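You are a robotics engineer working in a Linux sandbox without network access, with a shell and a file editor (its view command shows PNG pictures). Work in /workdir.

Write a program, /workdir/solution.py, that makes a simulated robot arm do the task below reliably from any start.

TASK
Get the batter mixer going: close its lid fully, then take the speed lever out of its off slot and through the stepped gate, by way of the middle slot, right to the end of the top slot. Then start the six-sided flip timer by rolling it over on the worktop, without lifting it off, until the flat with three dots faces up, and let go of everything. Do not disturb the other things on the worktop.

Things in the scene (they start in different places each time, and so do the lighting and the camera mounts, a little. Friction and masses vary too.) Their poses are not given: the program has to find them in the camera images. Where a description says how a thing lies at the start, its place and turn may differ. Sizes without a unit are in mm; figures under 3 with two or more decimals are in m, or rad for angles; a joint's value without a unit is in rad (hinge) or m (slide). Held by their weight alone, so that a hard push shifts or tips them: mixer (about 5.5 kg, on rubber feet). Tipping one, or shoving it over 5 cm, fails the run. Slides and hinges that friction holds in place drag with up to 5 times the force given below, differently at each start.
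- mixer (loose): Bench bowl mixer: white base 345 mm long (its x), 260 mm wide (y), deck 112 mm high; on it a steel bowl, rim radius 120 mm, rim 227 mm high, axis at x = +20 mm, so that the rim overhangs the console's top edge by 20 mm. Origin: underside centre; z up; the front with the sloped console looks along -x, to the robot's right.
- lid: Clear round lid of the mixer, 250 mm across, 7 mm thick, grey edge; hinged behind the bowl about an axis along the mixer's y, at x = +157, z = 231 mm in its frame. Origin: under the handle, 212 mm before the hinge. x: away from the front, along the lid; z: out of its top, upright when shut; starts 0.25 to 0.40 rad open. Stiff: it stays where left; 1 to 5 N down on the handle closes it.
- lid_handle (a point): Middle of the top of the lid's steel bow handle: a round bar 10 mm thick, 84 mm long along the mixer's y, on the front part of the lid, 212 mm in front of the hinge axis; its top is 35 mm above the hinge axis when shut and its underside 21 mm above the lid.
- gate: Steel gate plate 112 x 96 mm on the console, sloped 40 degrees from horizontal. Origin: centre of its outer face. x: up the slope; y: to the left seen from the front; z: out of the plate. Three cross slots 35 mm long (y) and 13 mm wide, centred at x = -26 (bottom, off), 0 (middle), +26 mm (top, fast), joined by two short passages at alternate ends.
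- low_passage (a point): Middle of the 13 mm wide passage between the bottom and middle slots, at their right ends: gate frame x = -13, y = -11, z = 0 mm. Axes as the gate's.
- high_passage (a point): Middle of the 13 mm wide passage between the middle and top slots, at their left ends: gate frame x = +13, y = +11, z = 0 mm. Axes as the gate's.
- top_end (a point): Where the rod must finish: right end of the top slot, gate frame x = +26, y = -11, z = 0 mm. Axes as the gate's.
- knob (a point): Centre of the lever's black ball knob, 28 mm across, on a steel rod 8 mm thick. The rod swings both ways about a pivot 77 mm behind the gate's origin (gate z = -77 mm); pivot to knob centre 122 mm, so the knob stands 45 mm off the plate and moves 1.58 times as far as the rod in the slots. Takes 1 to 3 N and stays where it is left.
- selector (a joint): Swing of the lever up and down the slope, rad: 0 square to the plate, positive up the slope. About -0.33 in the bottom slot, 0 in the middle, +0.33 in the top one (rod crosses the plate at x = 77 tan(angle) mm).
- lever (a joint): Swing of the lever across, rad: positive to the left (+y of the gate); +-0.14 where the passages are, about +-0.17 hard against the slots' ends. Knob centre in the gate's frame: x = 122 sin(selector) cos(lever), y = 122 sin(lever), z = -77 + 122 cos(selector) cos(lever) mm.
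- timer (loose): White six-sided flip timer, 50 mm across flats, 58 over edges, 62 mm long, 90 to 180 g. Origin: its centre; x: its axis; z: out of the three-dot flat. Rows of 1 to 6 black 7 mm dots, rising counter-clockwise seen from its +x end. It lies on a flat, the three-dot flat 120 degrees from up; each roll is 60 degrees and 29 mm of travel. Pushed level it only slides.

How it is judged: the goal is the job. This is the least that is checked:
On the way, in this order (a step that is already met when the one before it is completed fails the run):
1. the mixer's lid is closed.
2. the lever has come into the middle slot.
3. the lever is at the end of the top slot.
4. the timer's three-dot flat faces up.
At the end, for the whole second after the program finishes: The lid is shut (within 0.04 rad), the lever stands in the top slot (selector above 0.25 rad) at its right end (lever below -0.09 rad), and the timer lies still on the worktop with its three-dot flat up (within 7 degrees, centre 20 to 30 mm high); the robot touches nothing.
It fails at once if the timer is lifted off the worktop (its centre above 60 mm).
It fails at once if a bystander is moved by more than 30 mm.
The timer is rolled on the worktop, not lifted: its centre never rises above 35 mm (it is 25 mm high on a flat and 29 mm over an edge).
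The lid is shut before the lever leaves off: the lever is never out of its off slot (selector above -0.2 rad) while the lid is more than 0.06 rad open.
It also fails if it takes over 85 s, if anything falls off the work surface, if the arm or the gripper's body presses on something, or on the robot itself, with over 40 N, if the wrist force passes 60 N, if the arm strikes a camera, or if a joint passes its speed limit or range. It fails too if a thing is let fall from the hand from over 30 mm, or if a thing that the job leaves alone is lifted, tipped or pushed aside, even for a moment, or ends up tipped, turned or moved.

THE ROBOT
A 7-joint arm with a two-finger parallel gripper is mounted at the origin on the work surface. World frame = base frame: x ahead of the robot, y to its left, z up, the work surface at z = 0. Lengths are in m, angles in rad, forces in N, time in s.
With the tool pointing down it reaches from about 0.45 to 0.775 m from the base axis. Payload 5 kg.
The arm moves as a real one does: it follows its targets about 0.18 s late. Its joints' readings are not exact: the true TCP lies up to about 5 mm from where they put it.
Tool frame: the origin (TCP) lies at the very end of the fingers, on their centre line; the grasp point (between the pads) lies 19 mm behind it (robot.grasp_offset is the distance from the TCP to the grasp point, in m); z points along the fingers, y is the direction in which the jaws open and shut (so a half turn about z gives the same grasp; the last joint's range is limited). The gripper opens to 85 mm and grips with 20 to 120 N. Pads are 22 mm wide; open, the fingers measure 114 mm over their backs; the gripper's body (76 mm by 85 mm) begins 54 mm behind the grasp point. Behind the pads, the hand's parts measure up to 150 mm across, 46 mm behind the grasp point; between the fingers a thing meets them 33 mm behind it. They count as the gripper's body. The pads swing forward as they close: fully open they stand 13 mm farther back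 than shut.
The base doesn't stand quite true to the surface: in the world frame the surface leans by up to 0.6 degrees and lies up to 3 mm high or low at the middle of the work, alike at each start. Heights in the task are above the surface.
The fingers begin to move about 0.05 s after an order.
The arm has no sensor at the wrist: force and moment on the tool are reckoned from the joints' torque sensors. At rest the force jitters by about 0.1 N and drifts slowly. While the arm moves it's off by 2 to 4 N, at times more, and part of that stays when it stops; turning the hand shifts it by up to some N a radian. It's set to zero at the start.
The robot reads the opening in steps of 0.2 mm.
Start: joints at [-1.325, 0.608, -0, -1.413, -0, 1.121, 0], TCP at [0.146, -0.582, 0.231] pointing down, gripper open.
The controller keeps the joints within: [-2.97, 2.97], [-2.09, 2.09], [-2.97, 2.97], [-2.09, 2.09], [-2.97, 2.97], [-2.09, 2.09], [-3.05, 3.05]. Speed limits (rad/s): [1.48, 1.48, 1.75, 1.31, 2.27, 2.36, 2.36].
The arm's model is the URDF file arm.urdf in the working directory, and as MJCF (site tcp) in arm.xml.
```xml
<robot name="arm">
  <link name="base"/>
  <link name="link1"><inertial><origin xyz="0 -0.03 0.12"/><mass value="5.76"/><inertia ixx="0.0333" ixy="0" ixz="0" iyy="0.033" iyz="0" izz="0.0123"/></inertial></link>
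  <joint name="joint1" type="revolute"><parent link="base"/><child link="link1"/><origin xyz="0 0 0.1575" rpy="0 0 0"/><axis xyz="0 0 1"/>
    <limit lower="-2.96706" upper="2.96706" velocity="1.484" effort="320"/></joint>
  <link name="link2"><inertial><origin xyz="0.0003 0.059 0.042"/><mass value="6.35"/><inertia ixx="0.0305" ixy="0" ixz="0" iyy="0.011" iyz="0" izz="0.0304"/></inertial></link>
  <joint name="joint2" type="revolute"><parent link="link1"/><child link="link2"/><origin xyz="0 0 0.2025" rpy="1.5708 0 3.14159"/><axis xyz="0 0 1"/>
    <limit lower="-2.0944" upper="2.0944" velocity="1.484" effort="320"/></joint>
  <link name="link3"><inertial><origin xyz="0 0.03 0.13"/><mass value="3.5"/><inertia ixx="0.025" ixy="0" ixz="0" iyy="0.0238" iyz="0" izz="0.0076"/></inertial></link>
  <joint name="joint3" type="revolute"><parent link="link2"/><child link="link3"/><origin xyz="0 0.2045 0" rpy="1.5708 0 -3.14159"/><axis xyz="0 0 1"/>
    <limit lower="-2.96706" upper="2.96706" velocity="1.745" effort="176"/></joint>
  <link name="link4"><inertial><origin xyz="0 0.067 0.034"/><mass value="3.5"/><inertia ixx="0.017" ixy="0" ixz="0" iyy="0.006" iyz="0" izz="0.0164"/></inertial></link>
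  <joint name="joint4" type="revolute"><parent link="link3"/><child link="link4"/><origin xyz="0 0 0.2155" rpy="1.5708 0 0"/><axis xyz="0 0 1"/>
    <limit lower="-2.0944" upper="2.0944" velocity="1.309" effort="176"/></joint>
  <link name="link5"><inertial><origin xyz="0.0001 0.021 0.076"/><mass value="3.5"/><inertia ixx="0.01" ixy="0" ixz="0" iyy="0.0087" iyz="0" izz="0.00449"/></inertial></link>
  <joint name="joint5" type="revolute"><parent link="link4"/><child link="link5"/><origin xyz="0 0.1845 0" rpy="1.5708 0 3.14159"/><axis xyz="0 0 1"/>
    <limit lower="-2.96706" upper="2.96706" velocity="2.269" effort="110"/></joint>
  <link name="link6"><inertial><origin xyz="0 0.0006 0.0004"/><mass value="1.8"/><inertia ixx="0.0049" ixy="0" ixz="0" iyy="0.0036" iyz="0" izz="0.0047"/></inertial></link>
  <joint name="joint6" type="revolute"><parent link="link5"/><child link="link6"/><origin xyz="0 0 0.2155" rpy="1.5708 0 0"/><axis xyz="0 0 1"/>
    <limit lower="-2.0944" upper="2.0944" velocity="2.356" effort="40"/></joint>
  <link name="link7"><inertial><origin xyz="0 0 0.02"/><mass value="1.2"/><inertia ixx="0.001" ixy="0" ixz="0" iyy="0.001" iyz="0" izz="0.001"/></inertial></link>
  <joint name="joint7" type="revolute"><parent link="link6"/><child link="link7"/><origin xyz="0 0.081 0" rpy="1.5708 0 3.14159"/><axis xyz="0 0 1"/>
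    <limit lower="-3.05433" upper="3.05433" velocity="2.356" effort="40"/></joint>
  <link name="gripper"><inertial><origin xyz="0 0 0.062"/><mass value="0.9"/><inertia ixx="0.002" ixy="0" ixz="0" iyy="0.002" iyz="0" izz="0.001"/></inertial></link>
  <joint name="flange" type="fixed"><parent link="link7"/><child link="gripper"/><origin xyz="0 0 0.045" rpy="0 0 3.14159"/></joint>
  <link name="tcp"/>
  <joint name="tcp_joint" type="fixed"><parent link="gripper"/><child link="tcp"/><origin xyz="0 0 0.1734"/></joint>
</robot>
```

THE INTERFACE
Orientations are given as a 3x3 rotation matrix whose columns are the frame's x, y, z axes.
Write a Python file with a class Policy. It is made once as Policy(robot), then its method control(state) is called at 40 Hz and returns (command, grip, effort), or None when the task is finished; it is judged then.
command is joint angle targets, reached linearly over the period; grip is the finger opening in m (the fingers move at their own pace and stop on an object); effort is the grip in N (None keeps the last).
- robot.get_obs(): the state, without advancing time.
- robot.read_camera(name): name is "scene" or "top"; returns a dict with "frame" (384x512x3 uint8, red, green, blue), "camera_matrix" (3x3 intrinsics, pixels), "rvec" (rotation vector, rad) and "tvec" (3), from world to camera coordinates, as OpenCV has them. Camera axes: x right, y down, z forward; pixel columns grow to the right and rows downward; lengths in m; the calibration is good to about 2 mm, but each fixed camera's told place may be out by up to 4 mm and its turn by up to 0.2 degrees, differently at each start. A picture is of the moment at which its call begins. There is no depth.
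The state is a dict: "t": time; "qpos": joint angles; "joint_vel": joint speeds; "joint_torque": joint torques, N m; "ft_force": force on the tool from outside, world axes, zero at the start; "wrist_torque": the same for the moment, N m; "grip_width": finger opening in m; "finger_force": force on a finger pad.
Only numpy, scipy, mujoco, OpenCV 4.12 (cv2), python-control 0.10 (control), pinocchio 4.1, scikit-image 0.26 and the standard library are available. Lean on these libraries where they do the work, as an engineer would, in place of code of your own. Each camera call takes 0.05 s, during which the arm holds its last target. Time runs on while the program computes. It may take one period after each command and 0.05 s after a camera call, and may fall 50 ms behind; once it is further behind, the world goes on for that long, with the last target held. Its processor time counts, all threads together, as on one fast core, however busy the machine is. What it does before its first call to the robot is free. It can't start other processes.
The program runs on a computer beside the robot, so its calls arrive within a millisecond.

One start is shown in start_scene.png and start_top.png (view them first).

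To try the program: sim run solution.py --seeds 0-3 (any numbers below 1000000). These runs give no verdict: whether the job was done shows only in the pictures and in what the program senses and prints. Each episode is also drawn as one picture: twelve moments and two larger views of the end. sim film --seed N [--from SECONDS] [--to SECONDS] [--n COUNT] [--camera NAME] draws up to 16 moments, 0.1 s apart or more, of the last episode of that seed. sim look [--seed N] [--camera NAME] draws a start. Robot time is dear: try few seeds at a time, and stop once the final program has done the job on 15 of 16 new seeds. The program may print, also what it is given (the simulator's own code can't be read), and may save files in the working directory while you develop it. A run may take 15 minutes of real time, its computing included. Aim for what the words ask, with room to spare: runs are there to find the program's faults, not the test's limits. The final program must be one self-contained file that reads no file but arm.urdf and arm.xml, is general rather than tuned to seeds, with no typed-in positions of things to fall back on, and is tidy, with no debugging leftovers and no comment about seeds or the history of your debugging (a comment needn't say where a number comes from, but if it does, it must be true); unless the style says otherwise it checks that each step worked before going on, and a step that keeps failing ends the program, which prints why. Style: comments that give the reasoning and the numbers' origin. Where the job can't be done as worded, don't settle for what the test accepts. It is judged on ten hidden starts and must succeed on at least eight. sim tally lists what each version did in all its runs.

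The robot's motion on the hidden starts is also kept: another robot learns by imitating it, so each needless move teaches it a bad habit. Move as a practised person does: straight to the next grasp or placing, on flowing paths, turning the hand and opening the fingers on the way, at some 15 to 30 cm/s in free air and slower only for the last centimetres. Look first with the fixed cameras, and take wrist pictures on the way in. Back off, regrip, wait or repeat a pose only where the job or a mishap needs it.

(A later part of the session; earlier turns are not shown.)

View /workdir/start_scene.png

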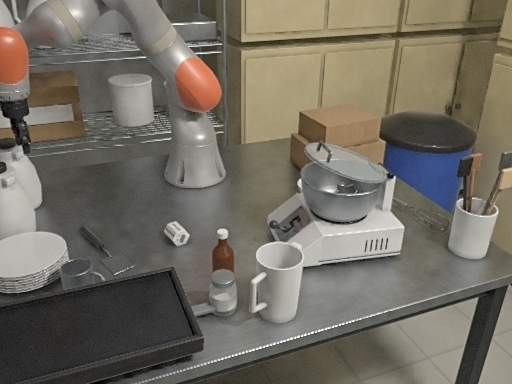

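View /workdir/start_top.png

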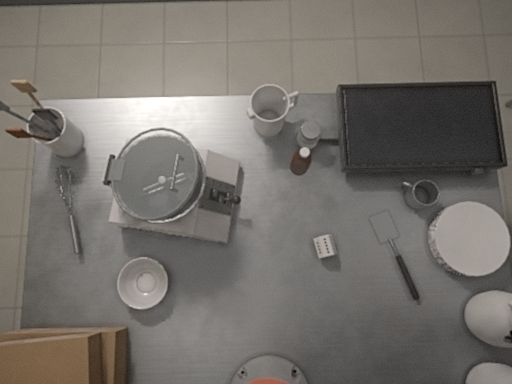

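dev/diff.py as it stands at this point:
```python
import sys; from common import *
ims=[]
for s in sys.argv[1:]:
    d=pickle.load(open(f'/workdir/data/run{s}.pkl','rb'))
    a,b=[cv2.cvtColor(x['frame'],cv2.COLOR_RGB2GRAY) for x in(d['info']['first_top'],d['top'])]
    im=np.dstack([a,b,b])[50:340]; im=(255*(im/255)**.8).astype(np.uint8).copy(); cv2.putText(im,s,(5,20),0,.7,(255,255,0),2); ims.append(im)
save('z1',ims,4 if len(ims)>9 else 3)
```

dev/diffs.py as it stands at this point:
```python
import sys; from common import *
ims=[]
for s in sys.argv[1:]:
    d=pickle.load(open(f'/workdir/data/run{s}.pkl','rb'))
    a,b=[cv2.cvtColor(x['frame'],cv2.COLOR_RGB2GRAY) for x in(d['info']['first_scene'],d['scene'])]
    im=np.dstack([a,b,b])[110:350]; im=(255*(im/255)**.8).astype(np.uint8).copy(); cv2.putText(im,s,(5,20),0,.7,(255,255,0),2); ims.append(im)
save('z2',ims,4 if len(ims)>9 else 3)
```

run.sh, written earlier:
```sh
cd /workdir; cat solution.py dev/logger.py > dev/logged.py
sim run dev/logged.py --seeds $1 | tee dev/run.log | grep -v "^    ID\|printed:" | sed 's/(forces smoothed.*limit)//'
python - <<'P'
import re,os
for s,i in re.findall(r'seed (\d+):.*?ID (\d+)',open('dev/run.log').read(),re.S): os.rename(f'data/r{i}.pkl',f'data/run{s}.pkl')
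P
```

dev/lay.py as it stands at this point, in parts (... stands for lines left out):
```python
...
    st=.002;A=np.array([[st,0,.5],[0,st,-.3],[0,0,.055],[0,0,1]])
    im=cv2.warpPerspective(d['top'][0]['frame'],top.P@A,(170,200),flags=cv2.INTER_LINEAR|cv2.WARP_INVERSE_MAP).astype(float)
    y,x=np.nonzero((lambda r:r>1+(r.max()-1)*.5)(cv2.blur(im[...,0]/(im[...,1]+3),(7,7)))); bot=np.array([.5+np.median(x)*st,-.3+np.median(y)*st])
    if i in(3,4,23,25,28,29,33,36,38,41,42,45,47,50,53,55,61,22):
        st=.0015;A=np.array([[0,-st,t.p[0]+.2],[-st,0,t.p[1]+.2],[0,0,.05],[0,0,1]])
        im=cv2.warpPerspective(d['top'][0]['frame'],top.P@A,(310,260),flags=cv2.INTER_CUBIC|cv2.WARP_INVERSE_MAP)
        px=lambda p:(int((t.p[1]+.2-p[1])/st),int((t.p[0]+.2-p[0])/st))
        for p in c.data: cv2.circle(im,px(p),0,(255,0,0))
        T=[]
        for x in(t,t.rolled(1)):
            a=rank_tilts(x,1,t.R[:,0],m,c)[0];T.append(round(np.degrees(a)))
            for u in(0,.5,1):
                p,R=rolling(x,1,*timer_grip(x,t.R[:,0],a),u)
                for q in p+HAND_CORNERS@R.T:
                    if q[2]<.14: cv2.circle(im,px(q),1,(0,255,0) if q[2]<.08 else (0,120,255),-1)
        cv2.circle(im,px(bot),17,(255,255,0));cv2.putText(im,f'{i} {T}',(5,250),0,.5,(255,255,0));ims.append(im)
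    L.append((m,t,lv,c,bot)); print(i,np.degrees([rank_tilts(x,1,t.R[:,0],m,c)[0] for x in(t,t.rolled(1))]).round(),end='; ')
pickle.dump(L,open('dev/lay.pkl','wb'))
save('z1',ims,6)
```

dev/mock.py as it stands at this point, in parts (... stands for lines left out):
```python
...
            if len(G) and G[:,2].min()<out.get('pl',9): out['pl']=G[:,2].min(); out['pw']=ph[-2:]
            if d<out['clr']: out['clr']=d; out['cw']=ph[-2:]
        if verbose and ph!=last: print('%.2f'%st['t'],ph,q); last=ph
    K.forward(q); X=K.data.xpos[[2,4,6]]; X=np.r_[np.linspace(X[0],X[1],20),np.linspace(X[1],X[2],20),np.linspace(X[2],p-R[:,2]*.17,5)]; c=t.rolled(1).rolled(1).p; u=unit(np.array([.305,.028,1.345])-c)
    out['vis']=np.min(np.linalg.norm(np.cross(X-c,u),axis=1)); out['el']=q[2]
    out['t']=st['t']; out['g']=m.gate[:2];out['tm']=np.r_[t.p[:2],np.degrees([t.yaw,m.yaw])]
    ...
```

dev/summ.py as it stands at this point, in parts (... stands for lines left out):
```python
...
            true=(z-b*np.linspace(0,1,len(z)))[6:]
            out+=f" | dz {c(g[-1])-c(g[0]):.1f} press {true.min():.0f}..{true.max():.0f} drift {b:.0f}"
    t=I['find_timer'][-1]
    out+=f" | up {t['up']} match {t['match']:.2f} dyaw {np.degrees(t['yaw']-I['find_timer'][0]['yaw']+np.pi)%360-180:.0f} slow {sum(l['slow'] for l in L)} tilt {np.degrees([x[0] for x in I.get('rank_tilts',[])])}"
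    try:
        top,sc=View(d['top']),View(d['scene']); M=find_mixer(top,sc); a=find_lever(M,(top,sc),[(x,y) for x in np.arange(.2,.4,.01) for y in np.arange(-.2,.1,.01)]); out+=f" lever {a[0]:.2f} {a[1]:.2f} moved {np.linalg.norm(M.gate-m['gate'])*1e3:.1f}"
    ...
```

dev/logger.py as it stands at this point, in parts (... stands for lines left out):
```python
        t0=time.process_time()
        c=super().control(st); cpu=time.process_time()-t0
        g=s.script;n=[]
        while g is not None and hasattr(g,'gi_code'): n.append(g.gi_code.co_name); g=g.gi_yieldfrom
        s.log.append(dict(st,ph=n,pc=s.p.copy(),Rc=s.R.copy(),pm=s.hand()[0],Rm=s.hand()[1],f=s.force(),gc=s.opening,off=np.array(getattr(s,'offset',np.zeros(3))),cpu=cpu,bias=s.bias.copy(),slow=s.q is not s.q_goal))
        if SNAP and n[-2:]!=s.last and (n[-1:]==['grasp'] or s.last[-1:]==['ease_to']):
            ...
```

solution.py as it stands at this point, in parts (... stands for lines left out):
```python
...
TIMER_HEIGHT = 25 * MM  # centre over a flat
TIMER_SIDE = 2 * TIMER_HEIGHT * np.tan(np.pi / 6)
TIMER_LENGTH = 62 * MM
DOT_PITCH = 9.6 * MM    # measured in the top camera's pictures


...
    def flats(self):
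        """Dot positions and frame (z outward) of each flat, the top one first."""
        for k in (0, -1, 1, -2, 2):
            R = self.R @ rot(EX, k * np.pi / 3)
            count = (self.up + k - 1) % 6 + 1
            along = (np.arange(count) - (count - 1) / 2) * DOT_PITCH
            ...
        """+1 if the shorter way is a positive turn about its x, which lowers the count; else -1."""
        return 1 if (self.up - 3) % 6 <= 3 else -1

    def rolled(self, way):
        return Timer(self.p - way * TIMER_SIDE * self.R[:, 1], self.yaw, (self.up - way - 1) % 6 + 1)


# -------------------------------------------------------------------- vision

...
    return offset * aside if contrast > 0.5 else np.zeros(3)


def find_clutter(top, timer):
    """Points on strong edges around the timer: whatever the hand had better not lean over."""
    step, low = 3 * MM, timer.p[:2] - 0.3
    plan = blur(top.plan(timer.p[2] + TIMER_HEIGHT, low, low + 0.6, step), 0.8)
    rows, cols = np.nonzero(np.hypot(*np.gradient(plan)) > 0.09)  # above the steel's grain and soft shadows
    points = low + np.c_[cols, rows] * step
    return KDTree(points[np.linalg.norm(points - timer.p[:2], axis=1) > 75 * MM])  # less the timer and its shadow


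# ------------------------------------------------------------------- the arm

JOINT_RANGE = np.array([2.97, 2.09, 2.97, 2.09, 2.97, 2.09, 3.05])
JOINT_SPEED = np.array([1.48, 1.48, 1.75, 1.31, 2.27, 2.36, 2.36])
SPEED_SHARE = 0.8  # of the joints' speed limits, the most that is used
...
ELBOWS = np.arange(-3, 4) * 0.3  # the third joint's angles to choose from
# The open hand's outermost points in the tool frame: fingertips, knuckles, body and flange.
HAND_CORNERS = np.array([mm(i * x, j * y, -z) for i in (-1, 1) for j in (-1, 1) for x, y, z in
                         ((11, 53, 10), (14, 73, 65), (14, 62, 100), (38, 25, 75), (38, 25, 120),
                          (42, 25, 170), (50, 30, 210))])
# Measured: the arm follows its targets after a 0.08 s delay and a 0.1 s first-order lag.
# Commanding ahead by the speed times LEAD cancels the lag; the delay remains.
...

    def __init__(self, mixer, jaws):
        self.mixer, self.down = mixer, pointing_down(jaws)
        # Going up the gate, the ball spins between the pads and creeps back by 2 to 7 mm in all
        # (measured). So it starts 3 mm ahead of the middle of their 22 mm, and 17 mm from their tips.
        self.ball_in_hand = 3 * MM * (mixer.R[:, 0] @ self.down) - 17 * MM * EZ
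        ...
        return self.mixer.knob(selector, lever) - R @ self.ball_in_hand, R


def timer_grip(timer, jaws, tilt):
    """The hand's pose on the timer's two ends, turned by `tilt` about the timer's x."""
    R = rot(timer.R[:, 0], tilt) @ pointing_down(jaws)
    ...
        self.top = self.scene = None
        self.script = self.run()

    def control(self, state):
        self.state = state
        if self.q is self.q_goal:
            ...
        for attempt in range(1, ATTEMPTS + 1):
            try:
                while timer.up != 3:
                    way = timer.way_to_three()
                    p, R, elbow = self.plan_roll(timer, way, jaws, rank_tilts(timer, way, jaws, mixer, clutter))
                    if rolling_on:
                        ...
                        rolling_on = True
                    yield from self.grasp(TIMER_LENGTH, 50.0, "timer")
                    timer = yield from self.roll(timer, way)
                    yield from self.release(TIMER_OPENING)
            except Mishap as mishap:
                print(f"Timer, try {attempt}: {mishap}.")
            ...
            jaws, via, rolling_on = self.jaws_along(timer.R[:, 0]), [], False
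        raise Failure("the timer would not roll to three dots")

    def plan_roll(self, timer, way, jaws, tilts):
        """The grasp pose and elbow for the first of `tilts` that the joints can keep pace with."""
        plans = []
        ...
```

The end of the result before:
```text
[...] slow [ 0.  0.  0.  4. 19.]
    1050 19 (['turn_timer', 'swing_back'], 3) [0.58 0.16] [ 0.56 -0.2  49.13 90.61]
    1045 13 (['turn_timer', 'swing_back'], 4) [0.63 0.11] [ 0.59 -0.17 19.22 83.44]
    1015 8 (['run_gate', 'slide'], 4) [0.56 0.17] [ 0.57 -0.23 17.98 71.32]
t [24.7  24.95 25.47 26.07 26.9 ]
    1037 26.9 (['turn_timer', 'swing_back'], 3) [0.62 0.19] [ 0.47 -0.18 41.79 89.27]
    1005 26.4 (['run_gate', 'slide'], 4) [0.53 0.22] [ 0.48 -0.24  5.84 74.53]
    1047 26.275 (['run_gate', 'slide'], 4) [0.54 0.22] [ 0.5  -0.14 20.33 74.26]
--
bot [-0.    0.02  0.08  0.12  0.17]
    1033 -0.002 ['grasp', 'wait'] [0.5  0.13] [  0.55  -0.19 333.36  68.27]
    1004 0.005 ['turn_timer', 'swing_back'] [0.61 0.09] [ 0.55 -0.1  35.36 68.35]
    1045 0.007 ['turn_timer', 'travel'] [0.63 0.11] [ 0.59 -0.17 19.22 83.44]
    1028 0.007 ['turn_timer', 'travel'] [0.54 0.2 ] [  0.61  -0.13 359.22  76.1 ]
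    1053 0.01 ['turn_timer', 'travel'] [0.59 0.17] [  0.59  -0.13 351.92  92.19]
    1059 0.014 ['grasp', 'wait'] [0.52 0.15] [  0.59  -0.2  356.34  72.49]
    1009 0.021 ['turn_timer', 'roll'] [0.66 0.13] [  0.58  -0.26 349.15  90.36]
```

```bash
cd /workdir; S="25 29 33 50 52 31"; bash dev/run.sh ${S// /,} | grep -v drawn; python dev/summ.py $S; python dev/diff.py $S; python dev/diffs.py $S; python -c "
import cv2,numpy as np
cv2.imwrite('pics/z1.png',cv2.resize(np.vstack([cv2.imread('pics/z1.png'),cv2.imread('pics/z2.png')]),None,fx=1.3,fy=1.3,interpolation=cv2.INTER_CUBIC))"
```

View /workdir/pics/z1.png

```text
seed 25: stopped at 22.00 s: the arm or the gripper's body pressed on something with over 40 N (gripper body on griddle_c1) (22.0 s, 0.11 s of it while the program computed)
  peaks : {'wrist_N': 46.99, 'joint_speed': 0.59}
seed 29: ran (28.88 s, 0.36 s of it while the program computed)
  peaks : {'wrist_N': 20.04, 'joint_speed': 0.74}
    Done: lid shut, lever at the end of the top slot, three dots up.
seed 33: ran (28.48 s, 0.43 s of it while the program computed)
  peaks : {'wrist_N': 20.19, 'joint_speed': 0.64}
    Done: lid shut, lever at the end of the top slot, three dots up.
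seed 50: ran (29.39 s, 0.42 s of it while the program computed)
  peaks : {'wrist_N': 23.33, 'joint_speed': 0.77}
    Done: lid shut, lever at the end of the top slot, three dots up.
seed 52: ran (28.34 s, 0.47 s of it while the program computed)
  peaks : {'wrist_N': 21.33, 'joint_speed': 0.73}
    Done: lid shut, lever at the end of the top slot, three dots up.
seed 31: ran (28.02 s, 0.42 s of it while the program computed)
  peaks : {'wrist_N': 19.8, 'joint_speed': 0.61}
    Done: lid shut, lever at the end of the top slot, three dots up.
6 run
  25 bias [-1.9  2.5  1.4] off [ 8.3  3.0 -0.1] wmin 26.3 Fmax 16 | dz -0.8 press 10..19 drift 1 | dz -0.9 press 7..18 drift 5 | up 3 match 0.97 dyaw -1 slow 28 tilt [-20.0 -35.0] lever 0.35 -0.17 moved 1.1
Traceback (most recent call last):
  File "/workdir/dev/summ.py", line 5, in <module>
    d=pickle.load(open(f'/workdir/data/run{s}.pkl','rb'));L=d['log'];I=d['info'];m=I['find_mixer'][0]
                  ~~~~^^^^^^^^^^^^^^^^^^^^^^^^^^^^^^^^^^
FileNotFoundError: [Errno 2] No such file or directory: '/workdir/data/run29.pkl'
Traceback (most recent call last):
  File "/workdir/dev/diff.py", line 4, in <module>
    d=pickle.load(open(f'/workdir/data/run{s}.pkl','rb'))
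                  ~~~~^^^^^^^^^^^^^^^^^^^^^^^^^^^^^^^^^^
FileNotFoundError: [Errno 2] No such file or directory: '/workdir/data/run29.pkl'
Traceback (most recent call last):
  File "/workdir/dev/diffs.py", line 4, in <module>
    d=pickle.load(open(f'/workdir/data/run{s}.pkl','rb'))
                  ~~~~^^^^^^^^^^^^^^^^^^^^^^^^^^^^^^^^^^
FileNotFoundError: [Errno 2] No such file or directory: '/workdir/data/run29.pkl'
Traceback (most recent call last):
  File "<string>", line 3, in <module>
    cv2.imwrite('pics/z1.png',cv2.resize(np.vstack([cv2.imread('pics/z1.png'),cv2.imread('pics/z2.png')]),None,fx=1.3,fy=1.3,interpolation=cv2.INTER_CUBIC))
                                         ~~~~~~~~~^^^^^^^^^^^^^^^^^^^^^^^^^^^^^^^^^^^^^^^^^^^^^^^^^^^^^^^
ValueError: all the input array dimensions except for the concatenation axis must match exactly, but along dimension 1, the array at index 0 has size 1860 and the array at index 1 has size 1536
```

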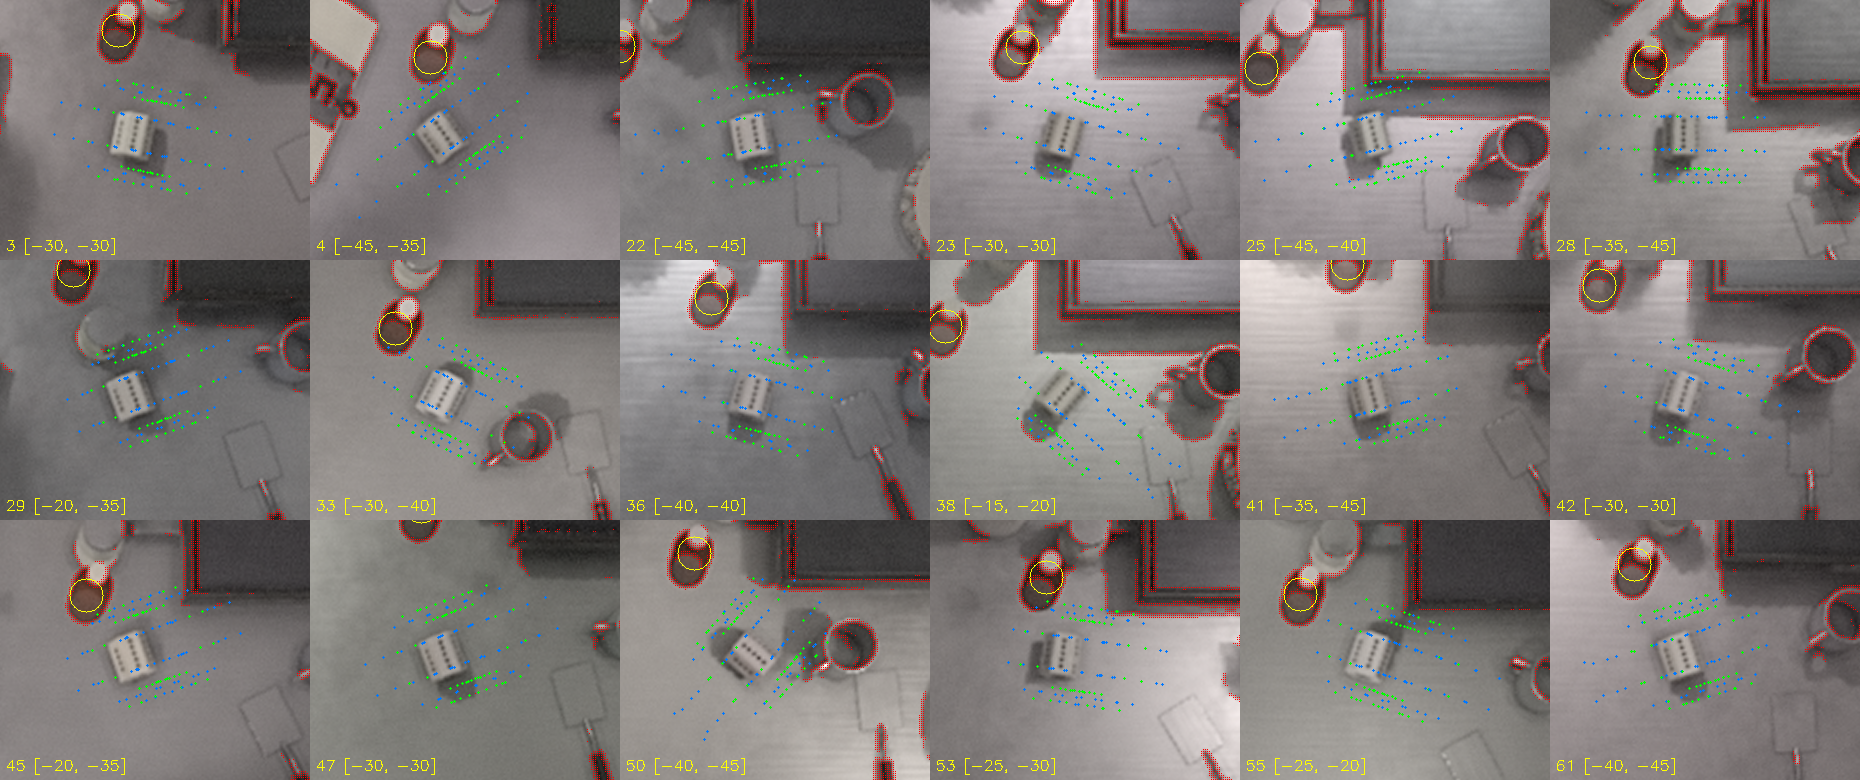

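```bash
cd /workdir; mv data/run25.pkl data/run29.pkl; sed -i "s/r'seed (\\\\d+):.\*?ID (\\\\d+)'/r'seed (\\\\d+):(?:(?!\\\\nseed ).)*?ID (\\\\d+)'/" dev/run.sh; grep findall dev/run.sh; S="29 33 50 52 31";python dev/summ.py $S; python dev/diff.py $S; python dev/diffs.py $S; python -c "
import cv2,numpy as np
cv2.imwrite('pics/z1.png',cv2.resize(np.vstack([cv2.imread('pics/z1.png'),cv2.imread('pics/z2.png')]),None,fx=1.3,fy=1.3,interpolation=cv2.INTER_CUBIC))"; grep "seed 25 drawn" dev/run.log; cp $(grep "seed 25 drawn" dev/run.log | awk '{print $NF}') pics/z2.png
```

View /workdir/pics/z1.png

View /workdir/pics/z2.png

```text
for s,i in re.findall(r'seed (\d+):(?:(?!\nseed ).)*?ID (\d+)',open('dev/run.log').read(),re.S): os.rename(f'data/r{i}.pkl',f'data/run{s}.pkl')
  29 bias [-1.9  2.5  1.4] off [ 8.3  3.0 -0.1] wmin 26.3 Fmax 16 | dz -0.8 press 10..19 drift 1 | dz -0.9 press 7..18 drift 5 | up 3 match 0.97 dyaw -1 slow 28 tilt [-20.0 -35.0] lever 0.35 -0.17 moved 1.1
  33 bias [-1.5  1.3 -0.8] off [5.1 2.2 0.5] wmin 26.5 Fmax 18 | dz -1.6 press 8..19 drift 3 | dz -0.9 press 10..21 drift 1 | up 3 match 0.97 dyaw -1 slow 0 tilt [-30.0 -40.0] lever 0.34 -0.17 moved 0.1
  50 bias [1.1 3.4 0.2] off [ 3.9  1.2 -0.3] wmin 26.3 Fmax 18 | dz -0.2 press 11..22 drift 1 | dz -1.6 press 10..24 drift 0 | up 3 match 0.95 dyaw -2 slow 19 tilt [-40.0 -45.0] lever 0.34 -0.18 moved 0.8
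  52 bias [-4.2  3.2 -0.1] off [ 1.5  5.4 -0.6] wmin 26.5 Fmax 17 | dz 0.9 press 11..22 drift -2 | dz -0.3 press 8..21 drift -0 | up 3 match 0.97 dyaw -0 slow 0 tilt [ -5.0 -15.0] lever 0.34 -0.16 moved 0.3
  31 bias [-3.3  2.7 -2.5] off [6.9 5.0 0.6] wmin 26.3 Fmax 13 | dz -1.3 press 10..19 drift -0 | dz -0.5 press 12..18 drift 0 | up 3 match 0.94 dyaw -1 slow 0 tilt [-15.0 -20.0] lever 0.33 -0.20 moved 0.5
seed 25 drawn, picture: /workdir/pics/film_90_25.png
```

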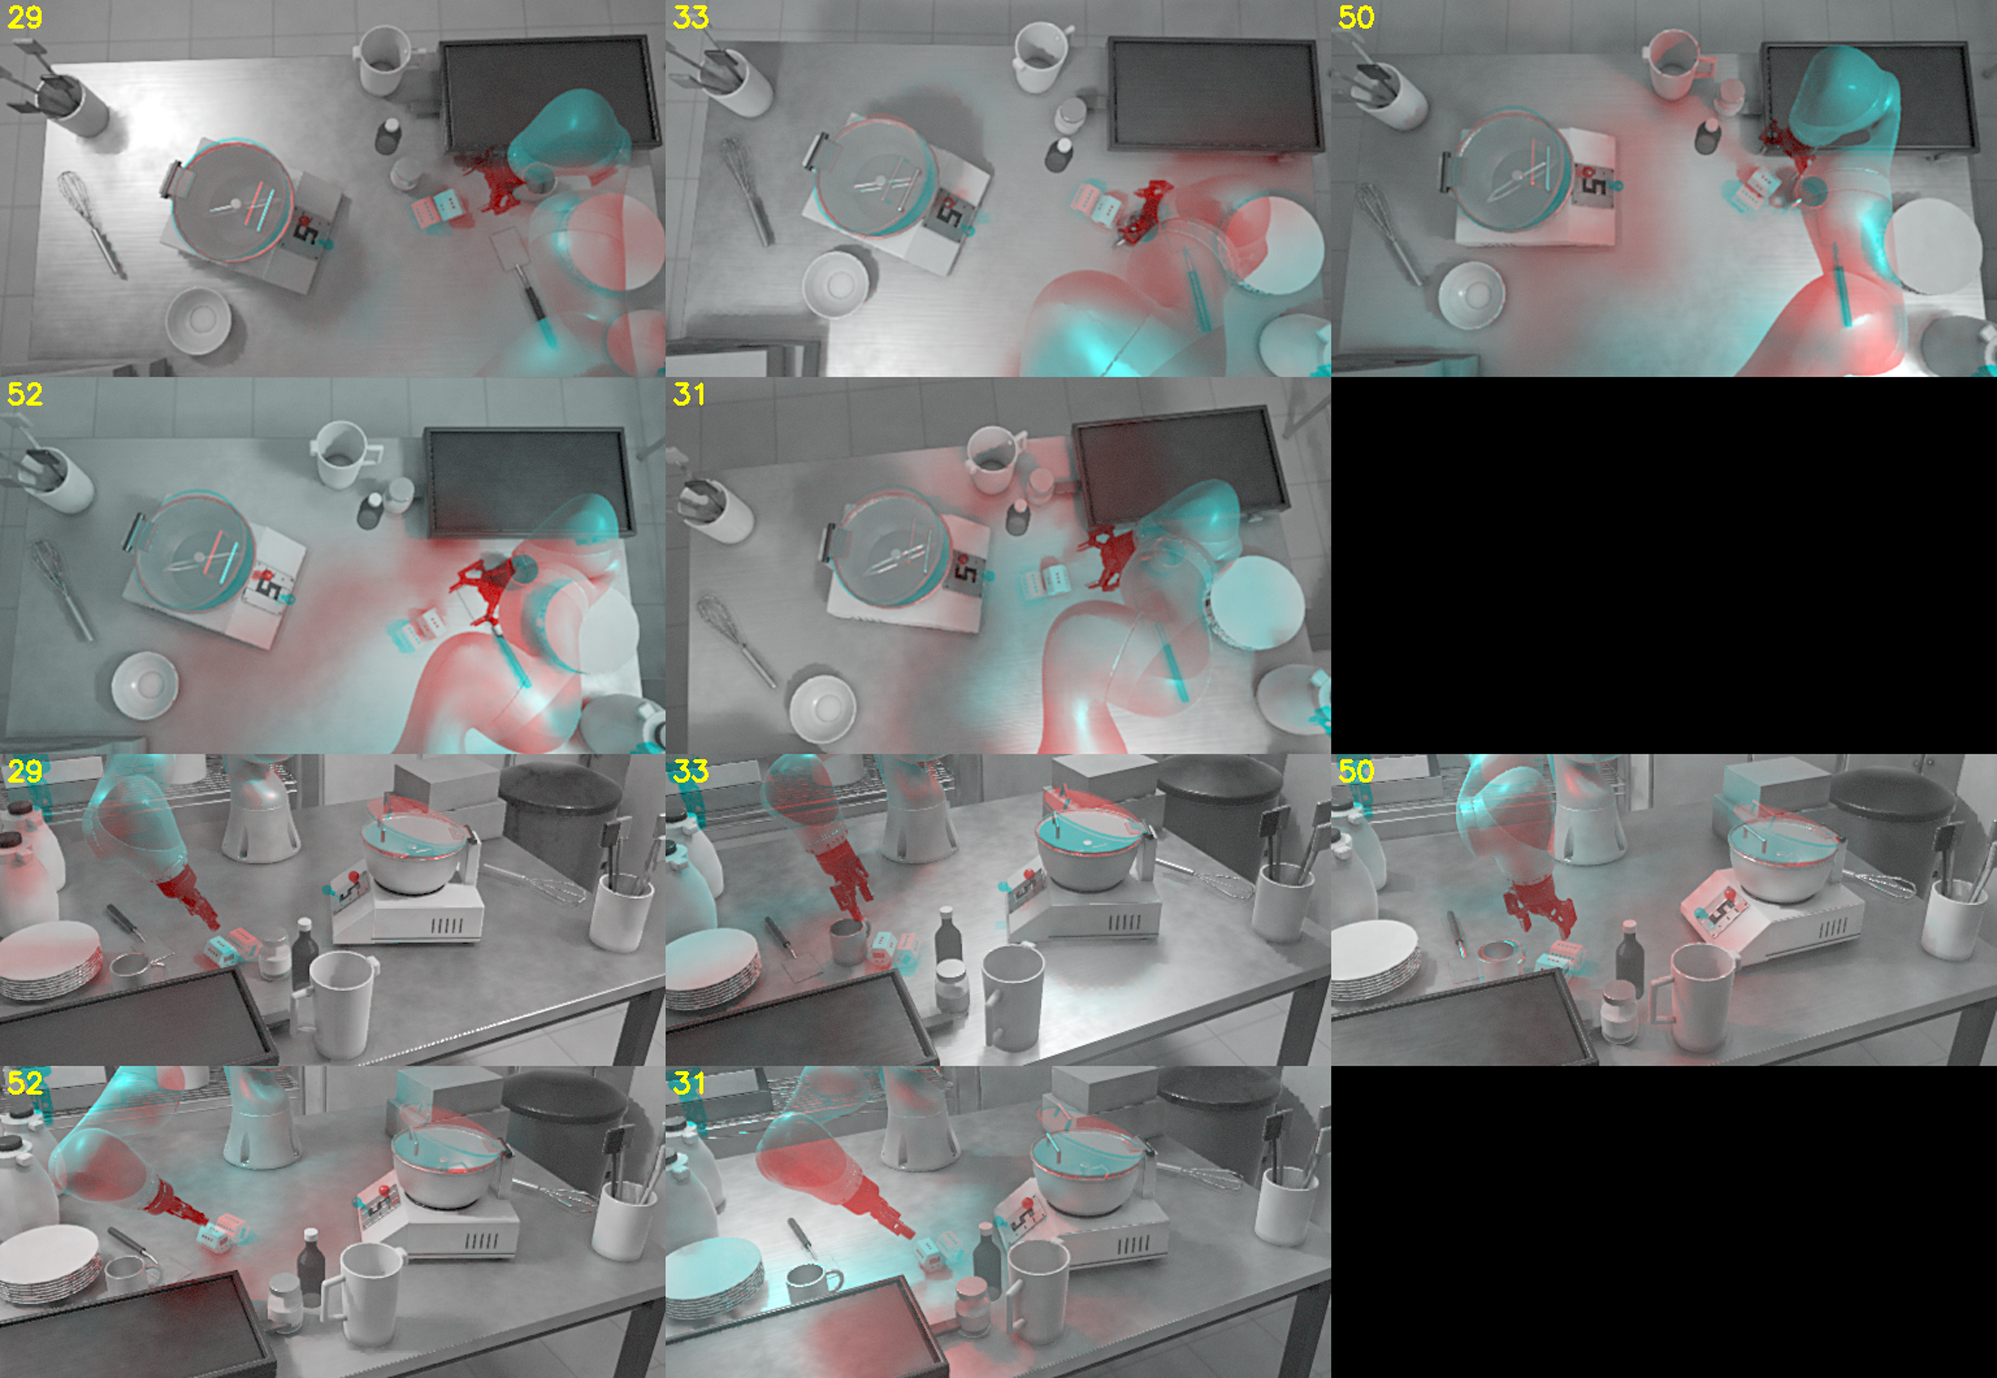

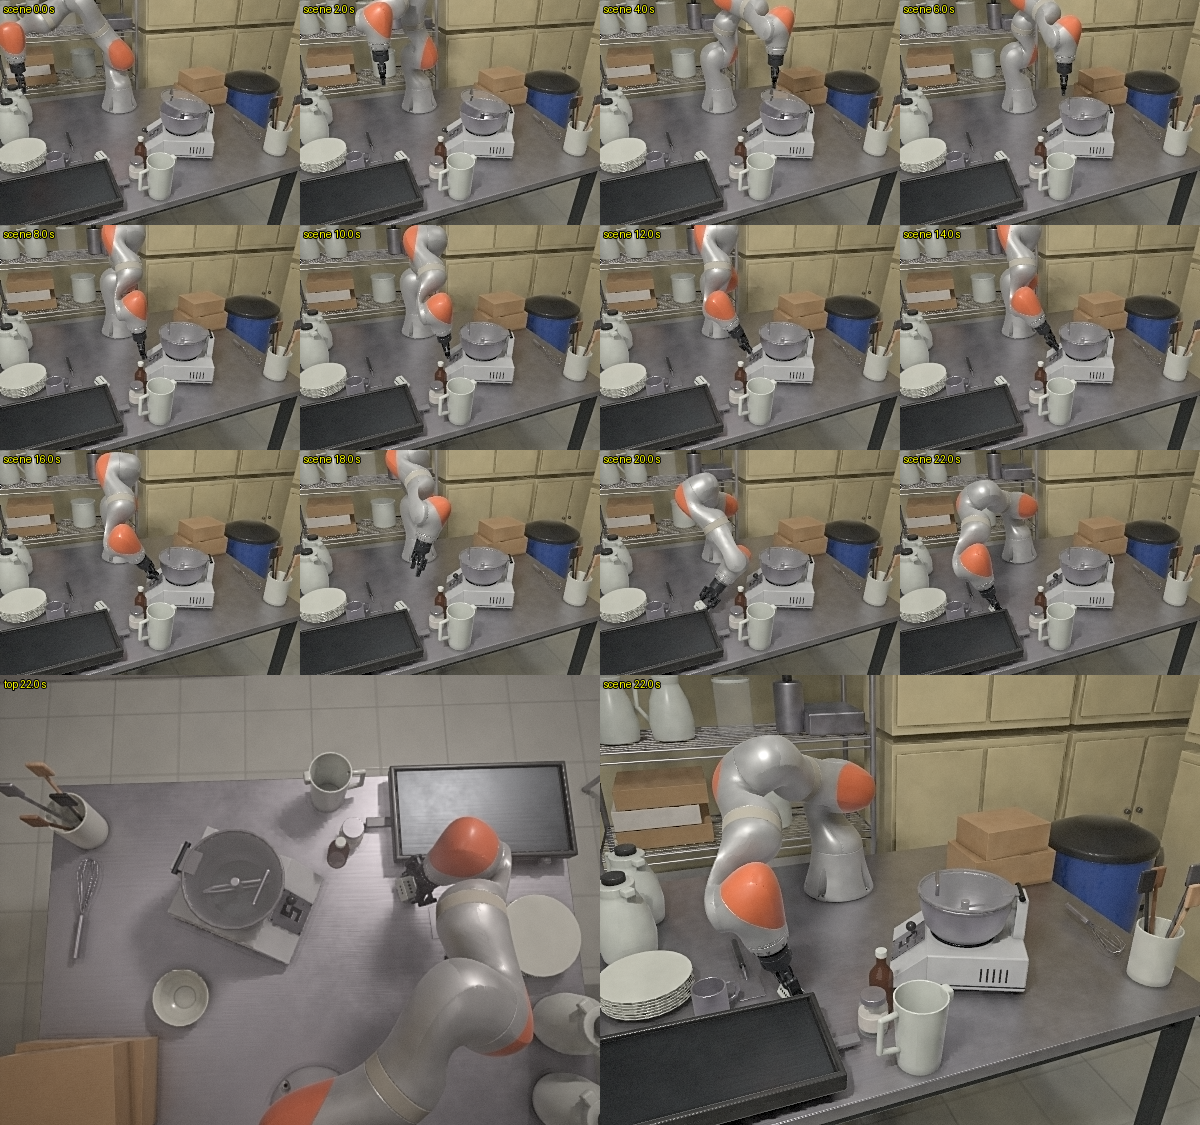

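```bash
cd /workdir; python - <<'E'
s=open('solution.py').read()
def rep(a,b):
    global s
    assert s.count(a)==1,a
    s=s.replace(a,b)
def between(a,b,new):
    global s
    i=s.index(a); j=s.index(b,i) if b else len(s)
    s=s[:i]+new+s[j:]
between("def find_clutter","# ------------------------------------------------------------------- the arm",'''def find_clutter(top, timer):
    """Points on strong edges around the timer: whatever the hand had better keep away from."""
    step, low, z = 3 * MM, timer.p[:2] - 0.3, timer.p[2]
    plan = blur(top.plan(z, low, low + 0.6, step), 0.8)
    rows, cols = np.nonzero(np.hypot(*np.gradient(plan)) > 0.09)  # above the steel's grain and soft shadows
    points = low + np.c_[cols, rows] * step
    points = points[np.linalg.norm(points - timer.p[:2], axis=1) > 70 * MM]  # less the timer and its shadow
    # One picture gives no heights: take them for rims as high as the hand's knuckles will be.
    return KDTree(top.eye[:2] + (points - top.eye[:2]) * (top.eye[2] - 75 * MM) / (top.eye[2] - z))


''')
rep('''
    def rolled(self, way):
        return Timer(self.p - way * TIMER_SIDE * self.R[:, 1], self.yaw, (self.up - way - 1) % 6 + 1)
''','')
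between("def timer_grip","class Policy",'''class Stroke:
    """One roll of the timer, held by its two ends, over its leading bottom edge.

    The hand starts tilted `back` from upright, against the way of the roll. To get clear of
    something it can steer the timer along the worktop by `steer`, in the direction of its axis.
    """

    def __init__(self, timer, jaws, back, steer):
        self.timer, self.way, self.back, self.steer = timer, timer.way_to_three(), back, steer
        self.axis, self.ahead = timer.R[:, 0], -self.way * timer.R[:, 1]
        self.edge = timer.p + TIMER_SIDE / 2 * self.ahead - TIMER_HEIGHT * EZ
        self.R = rot(self.axis, -self.way * back) @ pointing_down(jaws)
        self.p = timer.p + TIMER_DEPTH * self.R[:, 2]

    def pose(self, turned):
        turn = rot(self.axis, self.way * turned)
        return self.edge + turn @ (self.p - self.edge) + self.steer * turned / ROLL * self.axis, turn @ self.R

    def outcome(self, height):
        """The timer afterwards, given the height by which the hand had to leave its planned path.

        That height shows that the timer lies off its supposed place; the smallest offset
        that accounts for it is 30 degrees from level.
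        """
        p = self.timer.p + TIMER_SIDE * self.ahead + self.steer * self.axis + height * (0.5 * EZ + 0.87 * self.ahead)
        return Timer(p, self.timer.yaw, (self.timer.up - self.way - 1) % 6 + 1)

    def cost(self, mixer, clutter):
        """By how much the arm is cramped by its reach or the mixer, and how crowded the hand is."""
        poses = [self.pose(turned) for turned in np.linspace(0, ROLL, 7)]
        bowl = min(np.linalg.norm((wrist(*pose) - mixer.point(BOWL_AXIS))[:2]) for pose in poses)
        cramped = max(overreach(poses), LID_RADIUS + 0.11 - bowl)  # the wrist is up to 0.09 in radius
        corners = np.vstack([p + HAND_CORNERS @ R.T for p, R in poses])
        gaps = clutter.query(corners[:, :2], distance_upper_bound=25 * MM)[0]
        low = np.interp(corners[:, 2], [0.10, 0.16], [1, 0])  # only a bottle's neck is above 0.1 m
        crowding = low @ np.maximum(1 - gaps / (25 * MM), 0) ** 2
        # Some of the edges are only shadows, so steering, or an uneven stroke, has to earn its place.
        return cramped, crowding + 12 * (self.back - ROLL / 2) ** 2 + abs(self.steer) / (6 * MM)


def rank_strokes(timer, jaws, mixer, clutter):
    """The possible strokes, best first: straight, and from 30 degrees back, if there is room."""
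    ranked = []
    for back in np.radians(np.arange(0, 46, 5)):
        strokes = [Stroke(timer, jaws, back, steer) for steer in mm(0, -15, 15, -30, 30)]
        ranked.append(min(((stroke.cost(mixer, clutter), stroke) for stroke in strokes), key=lambda r: r[0]))
    strokes = [stroke for cost, stroke in sorted(ranked, key=lambda r: r[0]) if cost[0] <= REACH_SPARE]
    if not strokes:
        raise Failure("there is no room to roll the timer")
    return strokes


''')
rep("DOT_PITCH =","ROLL = np.pi / 3\nDOT_PITCH =")
rep("(38, 25, 120),\n                          (42, 25, 170)","(38, 25, 110),\n                          (38, 25, 140), (42, 25, 170)")
rep("by 2 to 7 mm","by 2 to 8 mm")
between("                    way = timer.way_to_three()","                    yield from self.release(TIMER_OPENING)",'''                    stroke, elbow = self.plan_roll(rank_strokes(timer, jaws, mixer, clutter))
                    if rolling_on:
                        yield from self.swing_back(stroke, elbow)
                    else:
                        yield from self.travel([*via, stroke.p + 0.1 * EZ, stroke.p], stroke.R, TIMER_OPENING, elbow)
                        rolling_on = True
                    yield from self.grasp(TIMER_LENGTH, 50.0, "timer")
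                    timer = yield from self.roll(stroke)
''')
between("    def plan_roll",None,'''    def plan_roll(self, strokes):
        """The first of `strokes` that the joints can keep pace with, and the elbow for it."""
        plans = []
        for stroke in strokes:
            strain, elbow = self.kinematics.elbow_for_stroke(self.q, stroke.pose(0), stroke.pose(ROLL))
            plans.append((strain, stroke, elbow))
            if strain < ROLL / ROLL_SPEED:
                break
        return min(plans, key=lambda plan: plan[0])[1:]

    def swing_back(self, stroke, elbow):
        """Turn the open hand about the timer's axis, ready for the next roll.

        Both rolls in one grasp would lay the hand so low that it met the mixer or the clutter.
        """
        start_R, start_elbow, turn = self.R, self.elbow, rotation_vector(stroke.R @ self.R.T)
        centre, angle = self.p - TIMER_DEPTH * self.R[:, 2], np.linalg.norm(turn)
        for turned in pace(angle, TURN_SPEED, 3.0):
            u = turned / angle
            self.R, self.elbow = rot(turn, u) @ start_R, start_elbow + u * (elbow - start_elbow)
            self.p = centre + u * (stroke.timer.p - centre) + TIMER_DEPTH * self.R[:, 2]
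            yield

    def roll(self, stroke):
        """Tip the held timer over, pressing its edge on the worktop; returns the timer as it then lies."""
        height, off_centre, done = 0.0, 0.0, 0.0
        turning = list(pace(ROLL, ROLL_SPEED, 1.5))
        for turned in [0.0] * 5 + turning + [ROLL] * 5:  # the press builds up first; the arm arrives late
            p, self.R = stroke.pose(turned)
            # If the timer is held off centre, the hand must rise or sink by that much for each
            # radian. The height it gives way by teaches it this offset within about 0.4 rad.
            give = COMPLIANCE * DT * (self.force()[2] - TIMER_PRESS)
            off_centre += give / 0.4 * (0 < turned < ROLL)
            height += give + off_centre * (turned - done)
            self.p, done = p + height * EZ, turned
            yield
            self.check_grip(TIMER_LENGTH, "timer")
            if abs(height) > 10 * MM:
                raise Mishap("the timer does not rest on the worktop")
            if np.linalg.norm(self.force()[:2]) > 25:  # far more than the timer's friction
                self.p = self.hand()[0]
                raise Mishap("something is in the way of the roll")
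        return stroke.outcome(height + MM)  # 1 mm of the height is the press
''')
rep("rot(EX, k * np.pi / 3)","rot(EX, k * ROLL)")
open('solution.py','w').write(s)
s=open('dev/lay.py').read()
s=s.replace("""            a=rank_tilts(x,1,t.R[:,0],m,c)[0];T.append(round(np.degrees(a)))""","""            T.append((round(np.degrees(x.back)),round(x.steer*1e3)))""").replace("for x in(t,t.rolled(1)):","for x in(s1,s2):").replace("rolling(x,1,*timer_grip(x,t.R[:,0],a),u)","x.pose(u*ROLL)")
s=s.replace("    if i in(","    s1=rank_strokes(t,t.R[:,0],m,c)[0];s2=rank_strokes(s1.outcome(0),t.R[:,0],m,c)[0]\n    if i in(").replace("np.degrees([rank_tilts(x,1,t.R[:,0],m,c)[0] for x in(t,t.rolled(1))]).round()","[(round(np.degrees(x.back)),round(x.steer*1e3)) for x in(s1,s2)]").replace("(3,4,23,25,28,29,33,36,38,41,42,45,47,50,53,55,61,22)","(4,9,14,15,22,23,25,28,29,33,34,36,38,41,42,44,45,49,50,53,55,59,60,61)")
open('dev/lay.py','w').write(s)
s=open('dev/mock.py').read().replace("t.rolled(1).rolled(1).p","t.p-.058*t.R[:,1]"); open('dev/mock.py','w').write(s)
s=open('dev/logger.py').read().replace("'rank_tilts',","").replace("    def control(","    def roll(s,k):\n        s.info.setdefault('strokes',[]).append((round(np.degrees(k.back)),round(k.steer*1e3)))\n        return (yield from super().roll(k))\n    def control(").replace("n.append(g.gi_code.co_name);","n+=[g.gi_code.co_name]*(n[-1:]!=[g.gi_code.co_name]);"); open('dev/logger.py','w').write(s)
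s=open('dev/summ.py').read().replace("np.degrees([x[0] for x in I.get('rank_tilts',[])])","I.get('strokes')"); open('dev/summ.py','w').write(s)
E
cd dev; python lay.py; echo;  OMP_NUM_THREADS=1 python mock.py real | grep -A7 '^bot\|Stop'
```

View /workdir/pics/z1.png

```text
0 [(20, 0), (30, 0)]; 1 [(15, 0), (25, 0)]; 2 [(35, 0), (45, 0)]; 3 [(30, 0), (30, 0)]; 4 [(40, -30), (35, 0)]; 5 [(30, 0), (35, 0)]; 6 [(30, 0), (30, 0)]; 7 [(30, 0), (30, 0)]; 8 [(35, 0), (40, 0)]; 9 [(30, 0), (35, 0)]; 10 [(30, 0), (35, 0)]; 11 [(30, 0), (30, 0)]; 12 [(25, 0), (30, 0)]; 13 [(30, 0), (30, 0)]; 14 [(40, 0), (45, 0)]; 15 [(45, -30), (45, -30)]; 16 [(30, 0), (30, 0)]; 17 [(30, 0), (40, 0)]; 18 [(30, 0), (30, 0)]; 19 [(25, 0), (30, 0)]; 20 [(35, 0), (40, 0)]; 21 [(30, 0), (30, 0)]; 22 [(45, -15), (45, 0)]; 23 [(30, 0), (30, 0)]; 24 [(5, 0), (10, 0)]; 25 [(45, -30), (45, 0)]; 26 [(30, 0), (30, 0)]; 27 [(25, 0), (35, 0)]; 28 [(30, 0), (45, 0)]; 29 [(25, 0), (25, -15)]; 30 [(35, 0), (45, 0)]; 31 [(15, 0), (20, 0)]; 32 [(30, 0), (30, 0)]; 33 [(35, 0), (45, 0)]; 34 [(40, -15), (45, 0)]; 35 [(30, 0), (30, 0)]; 36 [(35, -15), (35, 0)]; 37 [(15, 0), (20, 0)]; 38 [(15, 0), (15, -15)]; 39 [(15, 0), (20, 0)]; 40 [(35, 0), (40, 0)]; 41 [(40, 0), (45, 0)]; 42 [(35, -15), (35, 0)]; 43 [(30, 0), (35, 0)]; 44 [(40, 0), (45, 0)]; 45 [(30, 0), (40, 0)]; 46 [(35, 0), (45, 0)]; 47 [(35, 0), (20, 0)]; 48 [(30, 0), (30, 0)]; 49 [(45, 0), (45, 0)]; 50 [(40, 30), (45, 0)]; 51 [(30, 0), (35, 0)]; 52 [(5, 0), (15, 0)]; 53 [(20, -30), (30, 0)]; 54 [(30, 0), (30, 0)]; 55 [(25, -15), (20, 0)]; 56 [(30, 0), (30, 0)]; 57 [(30, 0), (30, 0)]; 58 [(30, 0), (30, 0)]; 59 [(25, -30), (35, -15)]; 60 [(45, 0), (45, 0)]; 61 [(40, 0), (30, 0)]; 62 [(30, 0), (30, 0)]; 63 [(30, 0), (30, 0)]; 
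bot [-0.    0.02  0.08  0.12  0.17]
    1033 -0.002 ['turn_timer', 'swing_back'] [0.5  0.13] [  0.55  -0.19 333.36  68.27]
    1045 0.006 ['turn_timer', 'travel'] [0.63 0.11] [ 0.59 -0.17 19.22 83.44]
    1028 0.008 ['turn_timer', 'travel'] [0.54 0.2 ] [  0.61  -0.13 359.22  76.1 ]
    1053 0.011 ['turn_timer', 'travel'] [0.59 0.17] [  0.59  -0.13 351.92  92.19]
    1059 0.019 ['grasp', 'wait'] [0.52 0.15] [  0.59  -0.2  356.34  72.49]
    1037 0.022 ['run_gate', 'slide'] [0.62 0.19] [ 0.47 -0.18 41.79 89.27]
    1055 0.022 ['turn_timer', 'roll'] [0.54 0.2 ] [  0.6   -0.2  341.41  72.58]
```

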